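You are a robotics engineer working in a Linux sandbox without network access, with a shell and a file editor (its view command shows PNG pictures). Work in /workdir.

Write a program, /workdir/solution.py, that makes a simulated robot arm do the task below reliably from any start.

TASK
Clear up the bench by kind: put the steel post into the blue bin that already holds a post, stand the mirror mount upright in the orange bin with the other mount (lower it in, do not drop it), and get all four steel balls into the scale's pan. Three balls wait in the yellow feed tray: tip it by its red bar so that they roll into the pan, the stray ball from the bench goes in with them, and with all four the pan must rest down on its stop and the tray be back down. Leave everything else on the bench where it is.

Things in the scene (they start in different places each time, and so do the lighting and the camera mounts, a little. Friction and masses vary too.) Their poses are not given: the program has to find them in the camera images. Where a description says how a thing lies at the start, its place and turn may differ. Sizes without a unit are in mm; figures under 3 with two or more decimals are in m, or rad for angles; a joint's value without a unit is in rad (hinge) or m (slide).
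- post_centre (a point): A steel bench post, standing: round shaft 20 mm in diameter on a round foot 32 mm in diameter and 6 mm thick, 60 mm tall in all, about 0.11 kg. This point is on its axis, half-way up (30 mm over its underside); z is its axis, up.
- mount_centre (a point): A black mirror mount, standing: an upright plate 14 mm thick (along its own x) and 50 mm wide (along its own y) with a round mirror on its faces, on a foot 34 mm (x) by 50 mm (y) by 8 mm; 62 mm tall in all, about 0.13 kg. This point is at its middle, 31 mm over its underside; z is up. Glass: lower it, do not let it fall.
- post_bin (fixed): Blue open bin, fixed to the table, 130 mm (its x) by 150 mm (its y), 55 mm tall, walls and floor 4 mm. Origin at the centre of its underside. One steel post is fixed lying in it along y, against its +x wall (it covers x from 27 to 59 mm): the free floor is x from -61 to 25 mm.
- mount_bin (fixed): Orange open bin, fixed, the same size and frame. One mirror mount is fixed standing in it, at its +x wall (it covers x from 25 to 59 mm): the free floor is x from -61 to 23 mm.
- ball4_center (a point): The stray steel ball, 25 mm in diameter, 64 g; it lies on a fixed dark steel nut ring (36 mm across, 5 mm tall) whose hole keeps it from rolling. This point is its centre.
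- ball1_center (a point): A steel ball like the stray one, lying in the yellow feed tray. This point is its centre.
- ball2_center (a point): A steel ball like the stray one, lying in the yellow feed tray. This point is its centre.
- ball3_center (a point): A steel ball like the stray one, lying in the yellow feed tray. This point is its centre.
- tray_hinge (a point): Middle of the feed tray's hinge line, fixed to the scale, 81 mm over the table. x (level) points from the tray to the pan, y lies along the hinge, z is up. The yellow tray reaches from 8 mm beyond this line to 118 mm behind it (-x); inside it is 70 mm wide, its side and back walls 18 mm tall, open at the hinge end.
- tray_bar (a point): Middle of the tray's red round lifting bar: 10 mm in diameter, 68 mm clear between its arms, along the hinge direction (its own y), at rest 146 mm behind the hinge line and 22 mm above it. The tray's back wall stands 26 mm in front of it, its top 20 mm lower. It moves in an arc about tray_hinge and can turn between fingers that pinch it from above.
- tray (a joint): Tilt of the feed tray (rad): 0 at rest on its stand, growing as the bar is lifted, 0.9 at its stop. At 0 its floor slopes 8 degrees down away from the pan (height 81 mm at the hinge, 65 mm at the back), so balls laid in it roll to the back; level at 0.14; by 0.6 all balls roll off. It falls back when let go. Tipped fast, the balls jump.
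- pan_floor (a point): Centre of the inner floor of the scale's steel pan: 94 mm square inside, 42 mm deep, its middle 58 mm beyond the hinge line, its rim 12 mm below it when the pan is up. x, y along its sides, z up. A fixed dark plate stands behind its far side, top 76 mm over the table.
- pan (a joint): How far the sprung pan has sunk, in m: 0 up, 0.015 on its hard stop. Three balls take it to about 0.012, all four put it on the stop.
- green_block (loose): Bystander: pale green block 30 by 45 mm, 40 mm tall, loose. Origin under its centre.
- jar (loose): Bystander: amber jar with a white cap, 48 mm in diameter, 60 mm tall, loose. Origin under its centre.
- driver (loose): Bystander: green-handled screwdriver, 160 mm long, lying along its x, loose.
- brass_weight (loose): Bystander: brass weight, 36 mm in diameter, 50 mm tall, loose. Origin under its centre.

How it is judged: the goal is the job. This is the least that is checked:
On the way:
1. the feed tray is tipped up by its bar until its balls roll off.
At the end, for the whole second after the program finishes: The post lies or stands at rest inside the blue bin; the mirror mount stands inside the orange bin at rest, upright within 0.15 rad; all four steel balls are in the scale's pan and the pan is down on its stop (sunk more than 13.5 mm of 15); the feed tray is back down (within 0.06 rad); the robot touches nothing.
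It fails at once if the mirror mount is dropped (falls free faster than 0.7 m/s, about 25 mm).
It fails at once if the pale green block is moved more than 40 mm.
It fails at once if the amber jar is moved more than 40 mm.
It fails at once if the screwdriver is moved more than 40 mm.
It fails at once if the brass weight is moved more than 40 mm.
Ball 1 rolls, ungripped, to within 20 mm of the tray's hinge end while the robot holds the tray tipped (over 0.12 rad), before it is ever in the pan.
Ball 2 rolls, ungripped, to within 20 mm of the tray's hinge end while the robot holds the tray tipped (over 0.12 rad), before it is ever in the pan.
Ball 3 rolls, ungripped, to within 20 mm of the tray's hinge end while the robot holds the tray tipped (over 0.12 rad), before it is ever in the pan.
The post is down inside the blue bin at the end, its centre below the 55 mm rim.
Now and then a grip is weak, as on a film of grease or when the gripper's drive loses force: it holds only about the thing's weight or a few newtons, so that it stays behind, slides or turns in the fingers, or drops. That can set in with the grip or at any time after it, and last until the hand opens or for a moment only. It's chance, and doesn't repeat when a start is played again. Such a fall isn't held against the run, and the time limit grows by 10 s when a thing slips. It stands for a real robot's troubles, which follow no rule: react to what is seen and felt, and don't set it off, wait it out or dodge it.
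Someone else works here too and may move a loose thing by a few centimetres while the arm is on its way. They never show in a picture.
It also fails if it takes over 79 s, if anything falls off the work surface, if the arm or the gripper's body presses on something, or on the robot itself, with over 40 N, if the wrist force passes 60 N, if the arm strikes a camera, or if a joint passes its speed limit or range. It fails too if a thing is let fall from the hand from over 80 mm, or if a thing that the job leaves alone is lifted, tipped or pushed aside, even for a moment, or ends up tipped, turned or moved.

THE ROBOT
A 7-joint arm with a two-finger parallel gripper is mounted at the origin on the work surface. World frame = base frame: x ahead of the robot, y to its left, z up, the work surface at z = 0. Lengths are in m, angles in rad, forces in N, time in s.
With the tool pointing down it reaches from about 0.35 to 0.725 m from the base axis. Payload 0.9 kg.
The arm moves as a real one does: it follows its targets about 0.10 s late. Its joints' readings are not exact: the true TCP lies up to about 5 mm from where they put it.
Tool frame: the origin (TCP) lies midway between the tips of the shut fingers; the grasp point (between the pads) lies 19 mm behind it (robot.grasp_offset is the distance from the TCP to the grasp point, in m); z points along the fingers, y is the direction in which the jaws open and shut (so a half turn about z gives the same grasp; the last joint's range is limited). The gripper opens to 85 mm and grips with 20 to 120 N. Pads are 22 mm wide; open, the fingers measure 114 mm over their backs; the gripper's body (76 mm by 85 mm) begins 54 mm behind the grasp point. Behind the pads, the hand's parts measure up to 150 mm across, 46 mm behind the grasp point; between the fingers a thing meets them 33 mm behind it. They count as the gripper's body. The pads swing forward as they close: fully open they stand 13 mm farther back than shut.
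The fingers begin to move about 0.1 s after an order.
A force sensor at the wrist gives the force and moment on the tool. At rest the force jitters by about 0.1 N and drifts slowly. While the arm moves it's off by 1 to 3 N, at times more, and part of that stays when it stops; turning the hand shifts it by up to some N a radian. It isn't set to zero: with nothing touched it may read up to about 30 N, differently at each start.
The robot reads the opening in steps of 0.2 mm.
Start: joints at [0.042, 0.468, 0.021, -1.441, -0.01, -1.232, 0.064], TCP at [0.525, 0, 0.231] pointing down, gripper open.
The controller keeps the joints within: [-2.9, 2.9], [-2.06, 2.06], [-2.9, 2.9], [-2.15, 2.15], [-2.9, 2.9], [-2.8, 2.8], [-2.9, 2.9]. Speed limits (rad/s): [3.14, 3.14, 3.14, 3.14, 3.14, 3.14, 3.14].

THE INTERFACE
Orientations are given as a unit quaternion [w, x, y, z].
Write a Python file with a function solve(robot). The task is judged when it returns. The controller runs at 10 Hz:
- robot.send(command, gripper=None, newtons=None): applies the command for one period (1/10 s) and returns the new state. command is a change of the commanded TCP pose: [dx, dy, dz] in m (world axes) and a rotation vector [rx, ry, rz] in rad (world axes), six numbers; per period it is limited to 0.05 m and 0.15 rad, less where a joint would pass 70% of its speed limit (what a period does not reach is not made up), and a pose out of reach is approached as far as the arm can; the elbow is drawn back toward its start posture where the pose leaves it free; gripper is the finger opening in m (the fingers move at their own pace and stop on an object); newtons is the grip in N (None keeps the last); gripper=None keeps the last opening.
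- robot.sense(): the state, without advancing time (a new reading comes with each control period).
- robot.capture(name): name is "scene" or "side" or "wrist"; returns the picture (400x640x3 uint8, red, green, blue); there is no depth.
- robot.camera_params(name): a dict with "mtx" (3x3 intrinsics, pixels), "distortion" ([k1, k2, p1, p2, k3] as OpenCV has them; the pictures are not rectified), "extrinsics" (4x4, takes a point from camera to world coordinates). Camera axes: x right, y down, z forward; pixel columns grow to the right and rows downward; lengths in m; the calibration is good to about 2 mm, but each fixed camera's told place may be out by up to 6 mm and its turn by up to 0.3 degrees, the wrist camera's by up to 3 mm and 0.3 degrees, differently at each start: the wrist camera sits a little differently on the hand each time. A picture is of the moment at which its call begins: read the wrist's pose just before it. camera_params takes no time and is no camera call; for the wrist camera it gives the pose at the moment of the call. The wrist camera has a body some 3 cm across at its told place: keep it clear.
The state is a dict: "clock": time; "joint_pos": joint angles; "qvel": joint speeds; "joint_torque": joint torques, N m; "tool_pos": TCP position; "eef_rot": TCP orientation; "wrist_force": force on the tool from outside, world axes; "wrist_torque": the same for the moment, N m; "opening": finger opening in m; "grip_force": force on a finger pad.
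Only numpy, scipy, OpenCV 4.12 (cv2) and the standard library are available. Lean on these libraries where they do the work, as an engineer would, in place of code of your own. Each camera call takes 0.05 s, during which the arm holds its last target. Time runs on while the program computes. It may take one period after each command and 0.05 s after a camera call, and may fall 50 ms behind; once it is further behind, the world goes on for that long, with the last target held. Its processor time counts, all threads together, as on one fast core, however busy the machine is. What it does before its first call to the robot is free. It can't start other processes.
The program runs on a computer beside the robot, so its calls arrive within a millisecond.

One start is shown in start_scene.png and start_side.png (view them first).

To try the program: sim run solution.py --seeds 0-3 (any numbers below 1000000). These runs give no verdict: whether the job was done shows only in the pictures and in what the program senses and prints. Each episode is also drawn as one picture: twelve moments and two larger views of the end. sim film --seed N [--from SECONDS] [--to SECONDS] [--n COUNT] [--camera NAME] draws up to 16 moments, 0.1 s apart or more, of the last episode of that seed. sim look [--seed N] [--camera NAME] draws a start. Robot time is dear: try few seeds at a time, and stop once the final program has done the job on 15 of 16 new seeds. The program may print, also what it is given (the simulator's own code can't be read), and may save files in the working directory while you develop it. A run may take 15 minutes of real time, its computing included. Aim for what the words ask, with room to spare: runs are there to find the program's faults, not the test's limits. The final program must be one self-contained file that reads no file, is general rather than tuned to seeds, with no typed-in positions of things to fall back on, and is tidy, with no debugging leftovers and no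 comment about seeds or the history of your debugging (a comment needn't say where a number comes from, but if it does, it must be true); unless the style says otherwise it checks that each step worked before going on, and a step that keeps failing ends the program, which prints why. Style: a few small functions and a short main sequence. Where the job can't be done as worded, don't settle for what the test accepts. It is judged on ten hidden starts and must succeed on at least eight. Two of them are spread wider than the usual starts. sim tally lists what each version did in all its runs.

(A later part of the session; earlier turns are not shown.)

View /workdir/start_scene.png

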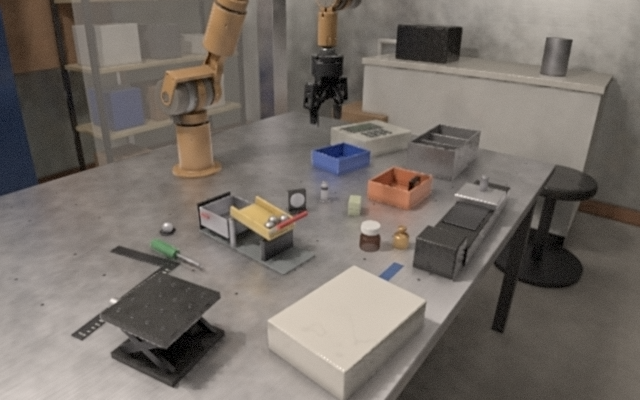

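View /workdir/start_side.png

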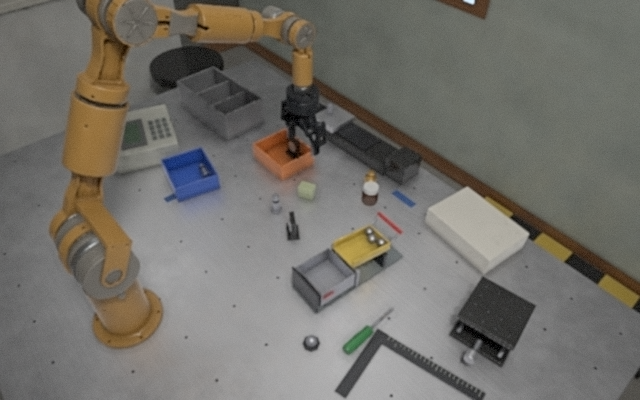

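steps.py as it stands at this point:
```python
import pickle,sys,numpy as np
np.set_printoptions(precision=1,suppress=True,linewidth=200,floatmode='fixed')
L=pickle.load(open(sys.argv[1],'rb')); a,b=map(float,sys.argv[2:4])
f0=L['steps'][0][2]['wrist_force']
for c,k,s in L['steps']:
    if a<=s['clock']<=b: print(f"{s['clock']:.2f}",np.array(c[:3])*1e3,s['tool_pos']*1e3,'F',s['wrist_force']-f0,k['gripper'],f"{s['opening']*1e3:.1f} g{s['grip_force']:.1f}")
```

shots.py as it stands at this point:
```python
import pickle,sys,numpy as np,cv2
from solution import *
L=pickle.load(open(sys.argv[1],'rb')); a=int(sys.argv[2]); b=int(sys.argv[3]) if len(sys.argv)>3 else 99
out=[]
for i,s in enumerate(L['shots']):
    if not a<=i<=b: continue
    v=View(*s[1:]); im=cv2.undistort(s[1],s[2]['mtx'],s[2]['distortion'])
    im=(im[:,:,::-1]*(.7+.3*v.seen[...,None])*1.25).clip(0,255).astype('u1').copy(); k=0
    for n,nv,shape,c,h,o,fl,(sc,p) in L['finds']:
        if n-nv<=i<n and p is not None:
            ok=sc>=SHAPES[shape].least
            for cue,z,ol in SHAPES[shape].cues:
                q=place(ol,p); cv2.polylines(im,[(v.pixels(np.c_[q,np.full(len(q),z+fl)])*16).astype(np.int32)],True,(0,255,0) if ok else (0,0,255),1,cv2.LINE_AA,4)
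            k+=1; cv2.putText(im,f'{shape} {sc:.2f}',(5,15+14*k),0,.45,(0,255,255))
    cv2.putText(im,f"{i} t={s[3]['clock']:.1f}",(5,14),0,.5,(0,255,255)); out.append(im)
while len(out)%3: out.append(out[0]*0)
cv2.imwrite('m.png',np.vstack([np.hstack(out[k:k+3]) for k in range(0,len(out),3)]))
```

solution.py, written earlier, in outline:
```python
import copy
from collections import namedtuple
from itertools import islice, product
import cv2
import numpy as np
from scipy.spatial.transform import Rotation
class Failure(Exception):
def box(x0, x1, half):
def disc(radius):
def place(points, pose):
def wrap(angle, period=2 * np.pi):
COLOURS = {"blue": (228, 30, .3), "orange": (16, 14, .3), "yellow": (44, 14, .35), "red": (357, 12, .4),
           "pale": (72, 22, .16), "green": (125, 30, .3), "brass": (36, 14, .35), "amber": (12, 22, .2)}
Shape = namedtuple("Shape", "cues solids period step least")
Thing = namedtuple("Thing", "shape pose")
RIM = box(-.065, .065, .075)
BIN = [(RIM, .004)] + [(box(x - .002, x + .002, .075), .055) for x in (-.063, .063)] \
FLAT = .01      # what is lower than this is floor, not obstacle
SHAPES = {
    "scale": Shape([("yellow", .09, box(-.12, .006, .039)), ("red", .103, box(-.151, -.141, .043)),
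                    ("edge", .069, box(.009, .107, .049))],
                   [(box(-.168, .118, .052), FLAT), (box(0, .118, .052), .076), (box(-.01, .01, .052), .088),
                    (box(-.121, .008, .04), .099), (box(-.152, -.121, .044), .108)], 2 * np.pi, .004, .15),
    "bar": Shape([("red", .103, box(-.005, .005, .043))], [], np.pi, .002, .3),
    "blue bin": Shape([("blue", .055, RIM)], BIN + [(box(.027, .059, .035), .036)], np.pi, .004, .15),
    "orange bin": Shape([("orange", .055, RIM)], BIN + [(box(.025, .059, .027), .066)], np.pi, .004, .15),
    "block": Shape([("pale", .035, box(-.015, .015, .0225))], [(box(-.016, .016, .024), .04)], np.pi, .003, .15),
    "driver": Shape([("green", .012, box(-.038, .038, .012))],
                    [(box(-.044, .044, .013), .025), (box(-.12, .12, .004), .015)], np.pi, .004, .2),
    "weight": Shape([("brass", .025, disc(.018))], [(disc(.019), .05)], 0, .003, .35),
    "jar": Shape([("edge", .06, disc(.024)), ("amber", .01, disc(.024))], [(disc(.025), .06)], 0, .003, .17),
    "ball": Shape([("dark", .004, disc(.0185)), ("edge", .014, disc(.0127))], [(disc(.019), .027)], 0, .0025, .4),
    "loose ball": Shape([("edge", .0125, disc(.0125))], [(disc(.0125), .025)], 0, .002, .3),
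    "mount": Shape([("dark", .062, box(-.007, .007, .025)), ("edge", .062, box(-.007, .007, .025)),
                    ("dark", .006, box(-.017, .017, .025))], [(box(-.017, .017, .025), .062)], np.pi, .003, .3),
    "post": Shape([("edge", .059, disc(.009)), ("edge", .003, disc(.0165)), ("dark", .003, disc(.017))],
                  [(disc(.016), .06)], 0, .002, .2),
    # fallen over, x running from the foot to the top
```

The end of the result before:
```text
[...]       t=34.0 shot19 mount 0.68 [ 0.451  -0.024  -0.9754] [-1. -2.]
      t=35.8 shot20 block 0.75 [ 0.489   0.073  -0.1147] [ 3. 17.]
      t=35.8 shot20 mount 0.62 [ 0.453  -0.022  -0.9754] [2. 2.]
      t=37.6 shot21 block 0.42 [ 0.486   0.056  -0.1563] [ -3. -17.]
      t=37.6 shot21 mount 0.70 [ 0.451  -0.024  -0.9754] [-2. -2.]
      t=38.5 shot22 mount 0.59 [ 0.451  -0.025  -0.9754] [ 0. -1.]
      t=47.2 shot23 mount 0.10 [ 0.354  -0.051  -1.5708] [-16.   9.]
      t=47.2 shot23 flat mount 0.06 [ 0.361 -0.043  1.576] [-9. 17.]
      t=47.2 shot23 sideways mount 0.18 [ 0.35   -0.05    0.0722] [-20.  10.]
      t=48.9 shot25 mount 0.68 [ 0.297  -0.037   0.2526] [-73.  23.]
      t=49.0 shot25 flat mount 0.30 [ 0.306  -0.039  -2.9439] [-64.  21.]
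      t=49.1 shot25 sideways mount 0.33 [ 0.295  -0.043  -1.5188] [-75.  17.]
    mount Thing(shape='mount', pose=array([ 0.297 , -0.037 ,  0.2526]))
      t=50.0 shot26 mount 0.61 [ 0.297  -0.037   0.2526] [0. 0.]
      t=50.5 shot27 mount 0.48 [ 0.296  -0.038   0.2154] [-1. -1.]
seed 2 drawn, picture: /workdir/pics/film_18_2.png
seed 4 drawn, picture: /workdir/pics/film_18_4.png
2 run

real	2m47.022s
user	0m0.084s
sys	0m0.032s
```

```bash
cd /workdir; python3 steps.py data/run_c_682629743.pkl 36 42;  python3 shots.py data/run_c_682629743.pkl 7 24; cp m.png m2.png; python3 shots.py data/run_c_682629723.pkl 17 19
```

View /workdir/m2.png

View /workdir/m.png

```text
36.06 [-5.4 -3.3  0.0] [411.6 -35.7  86.2] F [-1.4  0.4 -0.9] 0.0 49.8 g21.0
36.16 [-5.4 -3.3  0.0] [406.2 -39.0  86.3] F [-0.0  1.2 -1.2] 0.0 49.8 g21.0
36.26 [-5.4 -3.3  0.0] [400.9 -42.2  86.4] F [-0.6  0.6 -1.6] 0.0 49.8 g21.0
36.36 [-5.4 -3.3  0.0] [395.7 -45.5  86.8] F [ 0.0 -0.0 -0.6] 0.0 49.8 g21.0
36.46 [-5.4 -3.3  0.0] [390.6 -48.7  87.4] F [ 0.4 -0.6 -1.2] 0.0 49.8 g21.0
36.56 [-5.4 -3.3  0.0] [385.5 -52.0  88.1] F [-0.4  1.2 -0.7] 0.0 49.8 g21.0
36.66 [-4.5 -2.8  0.0] [380.5 -55.2  88.4] F [-0.1 -0.2 -0.1] 0.0 49.8 g21.0
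36.76 [-2.7 -1.6  0.0] [376.2 -57.8  88.4] F [-0.7  0.1 -1.3] 0.0 49.8 g21.0
36.86 [-0.9 -0.6  0.0] [373.7 -59.4  88.3] F [ 0.2  0.1 -1.2] 0.0 49.8 g21.0
36.96 [ 0.0  0.0 -0.6] [372.8 -59.6  87.3] F [ 0.3  1.1 -0.9] 0.0 49.8 g21.0
37.06 [ 0.0  0.0 -1.8] [371.5 -60.1  84.3] F [ 1.1  0.9 -1.3] 0.0 49.8 g21.0
37.16 [ 0.0  0.0 -3.0] [371.5 -59.3  81.6] F [ 1.3 -0.4 -1.7] 0.0 49.8 g21.0
37.26 [ 0.0  0.0 -3.6] [368.5 -56.0  78.8] F [ 0.5  0.9 -1.0] 0.0 49.8 g21.0
37.36 [ 0.0  0.0 -3.6] [362.6 -55.7  75.9] F [1.1 0.8 0.4] 0.0 49.8 g21.0
37.46 [ 0.0  0.0 -3.6] [346.9 -52.4  67.4] F [-0.1 -0.8 -1.0] 0.0 49.8 g21.0
37.56 [ 0.0  0.0 -3.6] [322.4 -47.4  54.4] F [-0.8 -0.1 -1.2] 0.0 49.8 g21.0
37.66 [ 0.0  0.0 -3.0] [302.8 -45.5  44.1] F [-0.6 -0.3 -0.5] 0.0 49.8 g21.0
37.76 [ 0.0  0.0 -1.8] [294.6 -45.9  39.2] F [-0.0 -0.5 -1.9] 0.0 49.8 g21.0
37.86 [ 0.0  0.0 -0.6] [294.1 -48.0  37.6] F [ 0.1 -1.0 -1.5] 0.0 49.8 g22.7
37.96 [0.0 0.0 0.0] [294.7 -50.9  36.1] F [-0.1 -0.5  0.2] 0.0 49.9 g10.3
38.06 [0.0 0.0 0.0] [295.4 -50.0  35.9] F [ 0.2  0.2 -1.0] 0.0 49.6 g28.3
38.16 [ 0.0  0.0 -4.0] [297.3 -48.4  36.6] F [ 0.1  0.2 -1.0] 0.0 49.6 g28.4
38.26 [ 0.0  0.0 -4.0] [298.7 -47.9  34.4] F [-0.6 -0.4 14.2] 0.0 49.6 g30.1
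38.36 [  0.0   0.0 -17.6] [301.0 -46.6  31.0] F [ 1.0  5.9 47.2] 0.0 49.6 g35.5
38.46 [0.0 0.0 0.0] [301.6 -44.3  20.8] F [ 0.3 14.0 59.9] 0.0716 49.6 g42.6
38.56 [0.0 0.0 0.0] [300.2 -50.9  14.0] F [-0.1  0.7 -0.3] 0.0716 62.6 g0.1
38.66 [0.0 0.0 0.0] [299.9 -50.9  13.7] F [-0.1  0.5 -0.0] 0.0716 71.6 g0.1
38.76 [0.0 0.0 3.5] [299.9 -50.8  13.6] F [-0.1  0.4 -0.1] 0.0716 71.6 g0.1
38.86 [ 0.0  0.0 10.6] [298.2 -50.0  16.2] F [-0.4  0.5 -1.4] 0.0716 71.6 g0.1
38.96 [ 0.0  0.0 17.6] [297.6 -50.6  27.9] F [ 0.4 -0.3 -0.9] 0.0716 71.6 g0.1
39.06 [ 0.0  0.0 21.1] [297.9 -50.9  45.9] F [-1.0 -1.7  0.2] 0.0716 71.6 g0.0
39.16 [ 0.0  0.0 21.1] [298.3 -50.3  66.8] F [-0.1  0.3 -0.7] 0.0716 71.6 g0.0
39.26 [ 0.0  0.0 17.6] [298.8 -49.9  87.6] F [-0.9  0.5 -0.1] 0.0716 71.6 g0.0
39.36 [ 0.0  0.0 10.6] [299.4 -49.6 104.6] F [ 0.6 -0.0  1.6] 0.0716 71.6 g0.0
39.46 [0.0 0.0 3.5] [299.1 -50.6 114.3] F [ 1.0  0.5 -0.3] 0.0716 71.6 g0.0
39.56 [0.0 0.0 0.0] [298.8 -51.3 118.5] F [-0.4 -0.1 -0.2] 0.0716 71.6 g0.0
39.66 [0.0 0.0 0.0] [299.2 -50.5 118.9] F [-0.2 -1.0 -0.2] 0.0716 71.6 g0.0
39.76 [0.0 0.0 0.0] [299.1 -50.2 118.7] F [-0.5  0.5 -0.3] 0.0716 71.6 g0.0
39.86 [0.0 0.0 0.0] [299.1 -50.4 118.6] F [-0.4  0.2 -0.6] 0.0716 71.6 g0.0
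39.96 [0.0 0.0 0.0] [299.2 -51.2 118.8] F [-0.8  0.4  1.3] 0.0716 71.6 g0.0
40.06 [0.0 0.0 0.0] [299.2 -51.7 119.3] F [-0.9 -0.5  0.5] 0.0716 71.6 g0.0
40.16 [0.0 0.0 0.0] [299.3 -51.3 119.2] F [-0.1 -1.1 -0.0] 0.0716 71.6 g0.0
40.26 [0.0 0.0 0.0] [299.7 -51.2 119.1] F [0.4 0.3 0.0] 0.0716 71.6 g0.0
40.36 [0.0 0.0 0.0] [300.0 -51.1 118.7] F [ 0.4  0.2 -0.9] 0.0716 71.6 g0.0
40.46 [0.0 0.0 0.0] [299.4 -50.3 117.6] F [-0.2  0.9 -0.7] 0.0716 71.6 g0.0
40.56 [0.0 0.0 0.0] [298.9 -49.7 117.4] F [-0.2 -0.2 -0.4] 0.085 71.6 g0.0
40.66 [0.0 0.0 0.0] [299.7 -49.8 117.9] F [-0.3  0.4 -0.1] 0.085 83.7 g0.0
40.76 [ 2.0 -0.3  0.6] [301.3 -50.1 118.2] F [0.2 0.6 0.0] 0.085 84.9 g0.0
40.86 [ 5.9 -0.8  1.8] [303.9 -51.2 118.6] F [ 0.3 -0.6 -0.1] 0.085 84.9 g0.0
40.96 [ 9.8 -1.4  3.1] [310.1 -53.2 120.4] F [ 0.8  0.2 -0.8] 0.085 84.9 g0.0
41.06 [11.7 -1.7  3.7] [319.9 -54.8 123.6] F [-0.5 -0.5 -1.0] 0.085 84.9 g0.0
41.16 [11.7 -1.7  3.7] [331.4 -56.5 127.7] F [-0.3  0.9 -0.5] 0.085 84.9 g0.0
41.26 [11.7 -1.7  3.7] [342.5 -58.8 131.9] F [ 0.1 -1.0  1.3] 0.085 84.9 g0.0
41.36 [ 9.8 -1.4  3.1] [353.7 -60.3 135.7] F [-0.1  0.0 -0.2] 0.085 84.9 g0.0
41.46 [ 5.9 -0.8  1.8] [362.5 -61.3 138.9] F [-0.0 -0.5 -0.6] 0.085 84.9 g0.0
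41.56 [ 2.0 -0.3  0.6] [368.5 -60.0 140.7] F [ 0.2 -1.2  0.5] 0.085 84.9 g0.0
41.66 [0.0 0.0 0.0] [370.5 -60.1 141.2] F [-0.2 -0.2  0.1] 0.085 84.9 g0.0
41.76 [0.0 0.0 0.0] [370.5 -60.3 140.5] F [-0.3  0.1 -0.0] 0.085 84.9 g0.0
41.86 [0.0 0.0 0.0] [370.1 -60.5 140.1] F [-0.5 -0.1 -0.2] 0.085 84.9 g0.0
```

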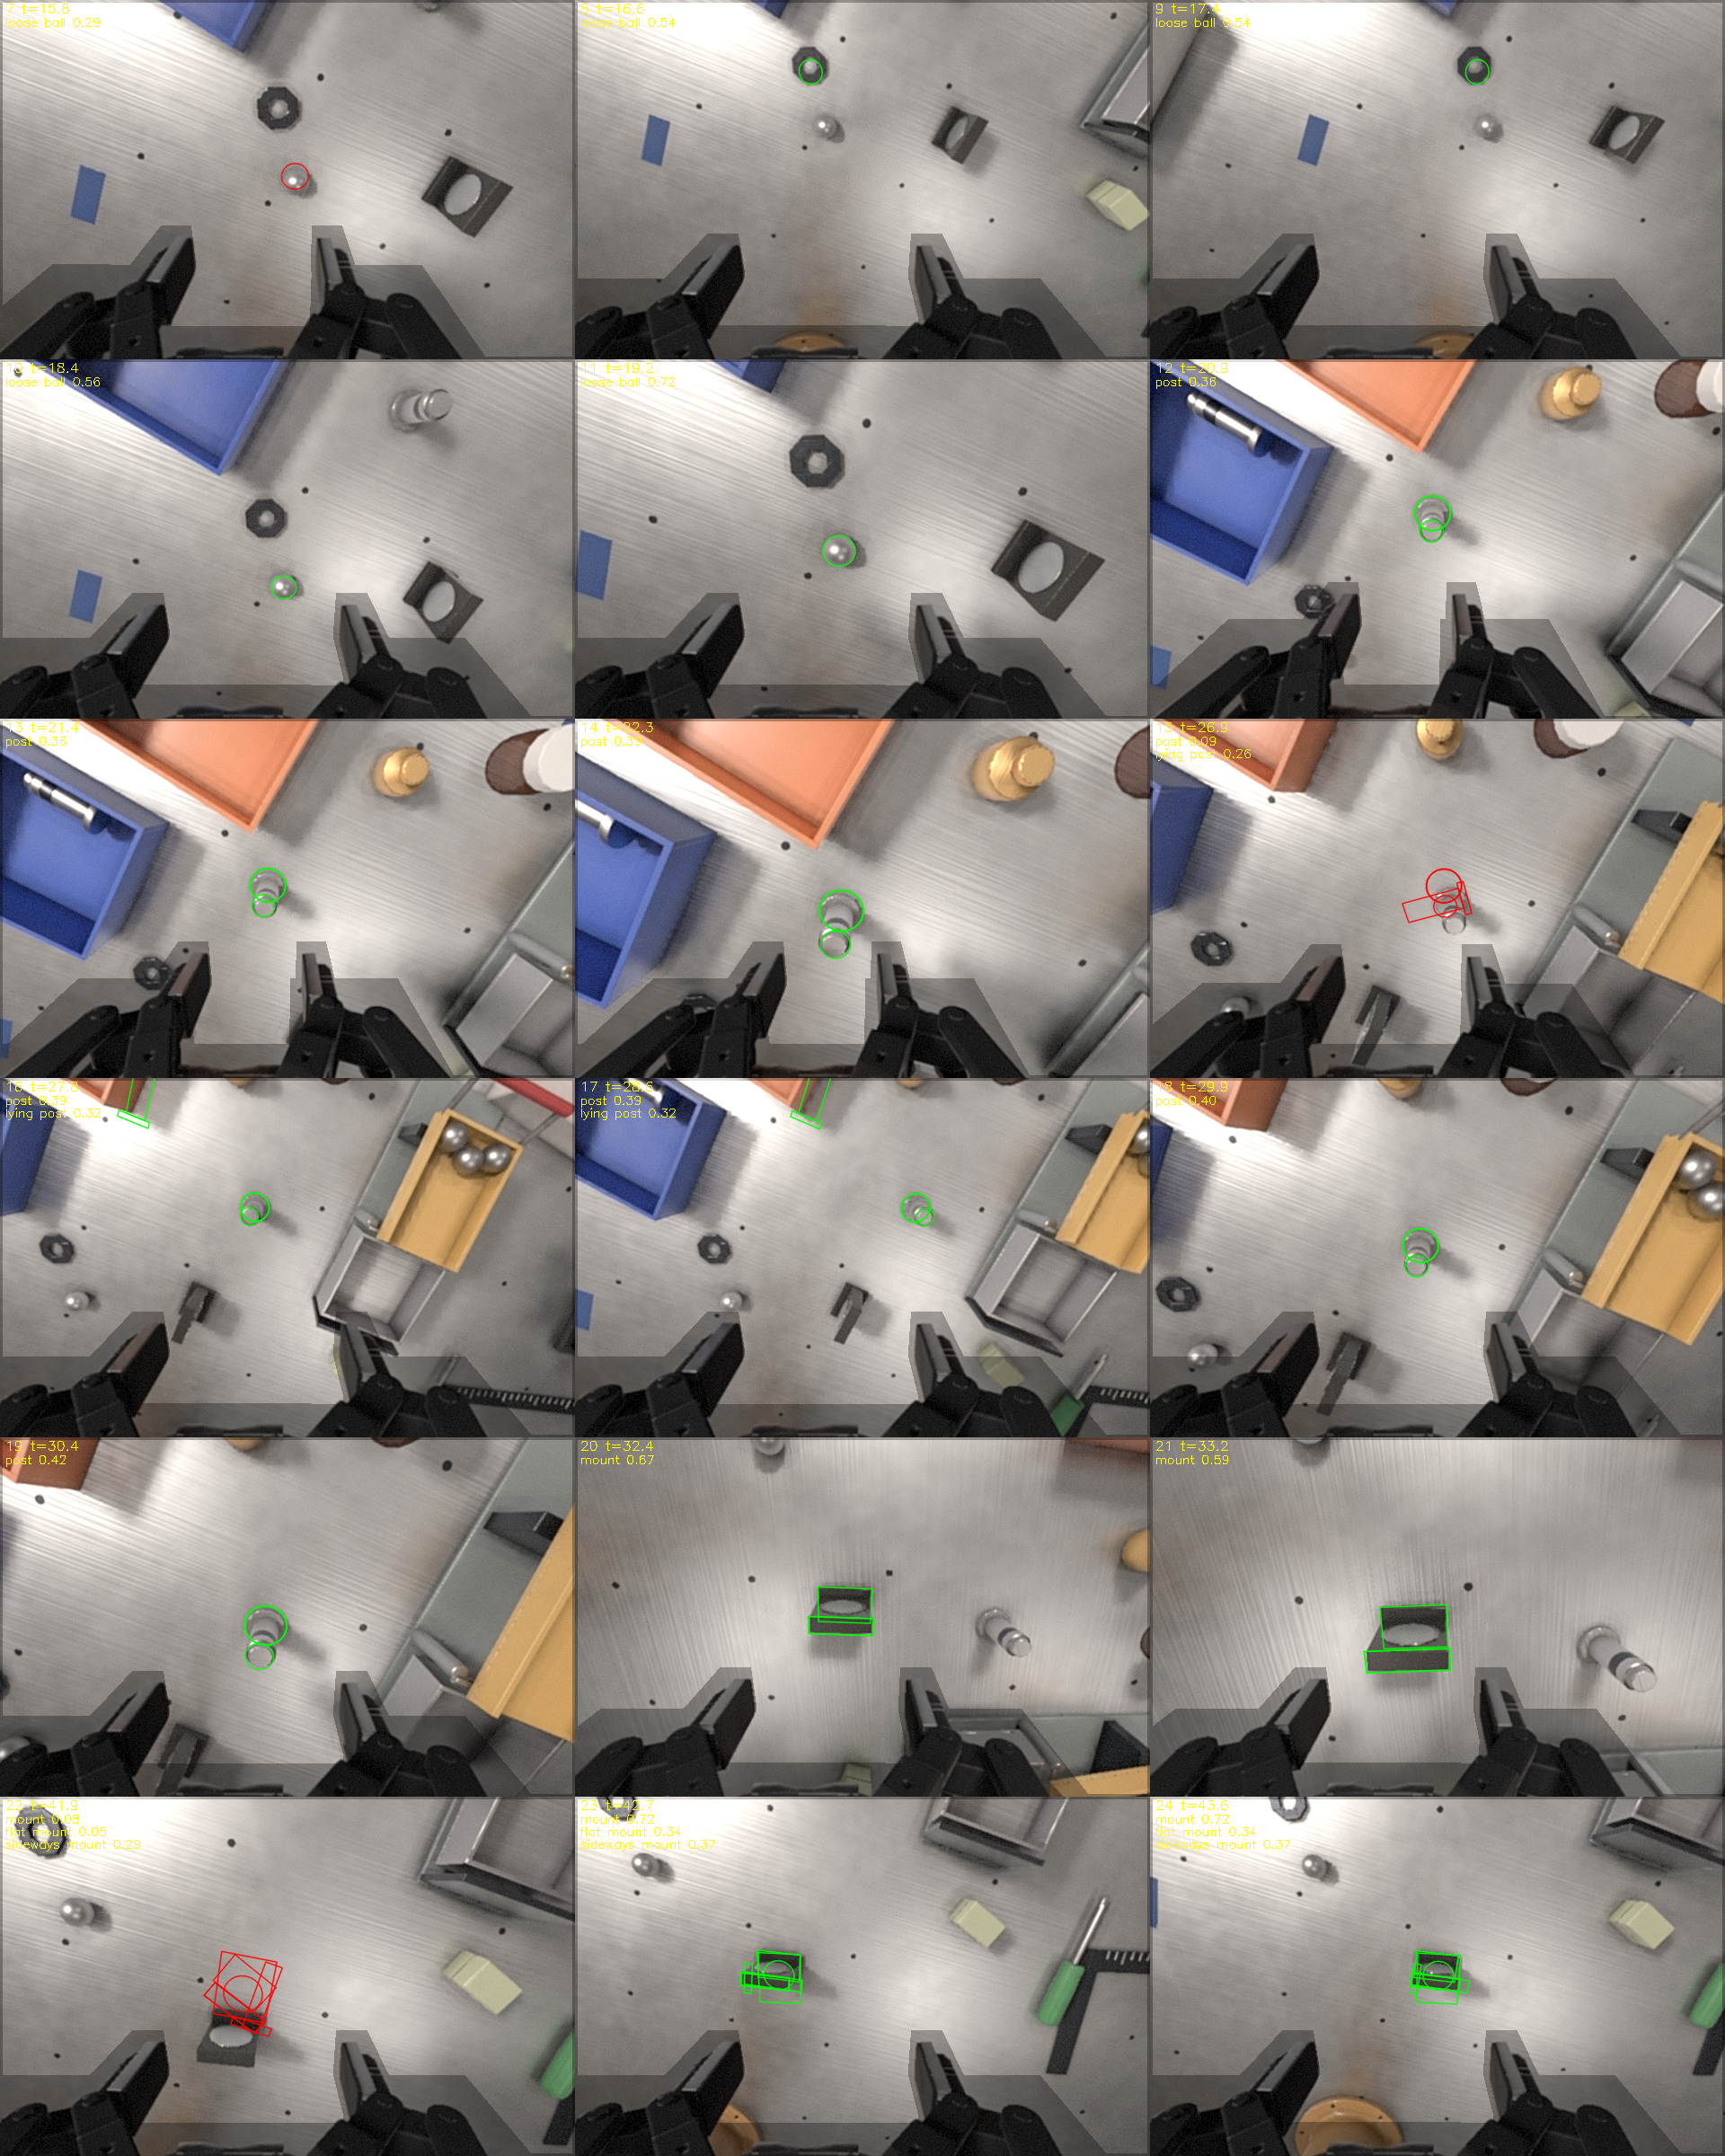

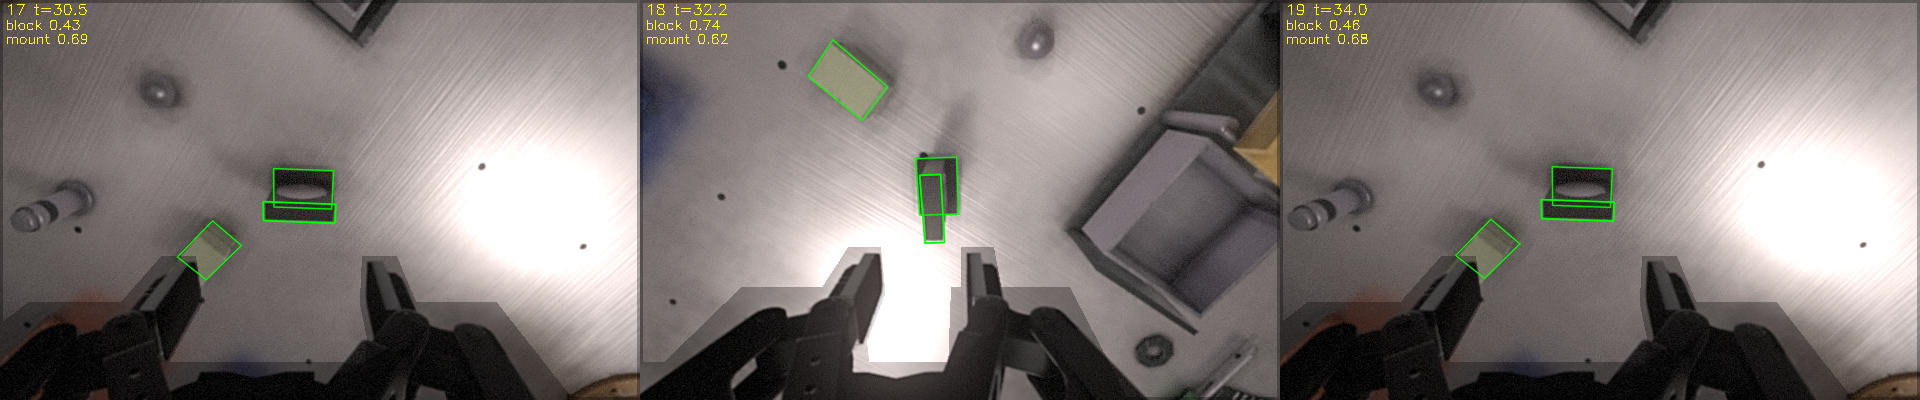

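```bash
cd /workdir; cat > fk.py <<'E'
import pickle,glob,numpy as np
from scipy.spatial.transform import Rotation as R
A=[];b=[];mx=0
for f in glob.glob('data/run_[bc]*'):
    for c,k,s in pickle.load(open(f,'rb'))['steps'][::3]:
        q=s['joint_pos']; r1=R.from_euler('ZY',q[:2]); r2=r1*R.from_euler('ZY',[q[2],-q[3]]); t=R.from_quat(s['eef_rot'],scalar_first=True)
        A.append(np.c_[[0,0,1],r1.apply([0,0,1]),r2.apply([0,0,1]),t.apply([0,0,1])]); b.append(s['tool_pos'])
A=np.vstack(A);b=np.concatenate(b);x=np.linalg.lstsq(A,b,rcond=None)[0];print(x,np.abs(A@x-b).max())
print('min',np.sqrt(x[1]**2+x[2]**2+2*x[1]*x[2]*np.cos(2.15)))
E
python3 fk.py; cat > t5.py <<'E'
from solution import *; import pickle
L=pickle.load(open('data/run_c_682629743.pkl','rb'))
for i in (6,5,7,10,11): print(i,find([View(*L['shots'][i][1:])],'ball',np.array([.425,.153]),.03))
L=pickle.load(open('data/run_b_355601038.pkl','rb'))
v=View(*L['shots'][14][1:]); sc=np.array([.52,-.162,3.0016]); o=[]
for k in range(6):
    s,p=find([v],'loose ball',place([.058,0],sc),.04,o,.012); o.append(Thing('loose ball',p)); print(s,p)
print(find([View(*L['shots'][12][1:])],'mount',np.array([.571,.253]),.03,floor=.004),find([View(*L['shots'][9][1:])],'post',np.array([.337,.26]),.03,floor=.004))
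E
python3 t5.py
```

```text
[0.42159718 0.4160875  0.35087841 0.44241456] 0.08725976381010103
min 0.36935115318023987
6 (0.7474801329457256, array([0.426, 0.154, 0.   ]))
5 (0.9312250902057422, array([0.425, 0.154, 0.   ]))
7 (0.49079824596125016, array([0.4235, 0.1475, 0.    ]))
10 (0.566789063623971, array([0.424 , 0.1535, 0.    ]))
11 (0.4308876443340616, array([0.4235, 0.1555, 0.    ]))
0.5705265998840332 [ 0.46556741 -0.15390692  0.        ]
0.5499189496040344 [ 0.42456741 -0.17290692  0.        ]
0.4679640531539917 [ 0.43456741 -0.11990692  0.        ]
0.413544237613678 [ 0.42956741 -0.14190692  0.        ]
0.4025580883026123 [ 0.48056741 -0.17890692  0.        ]
0.39645203948020935 [ 0.49556741 -0.15690692  0.        ]
(0.5986025700348931, array([ 0.57      ,  0.253     , -0.00790524])) (0.46702520516701584, array([0.337, 0.261, 0.   ]))
```

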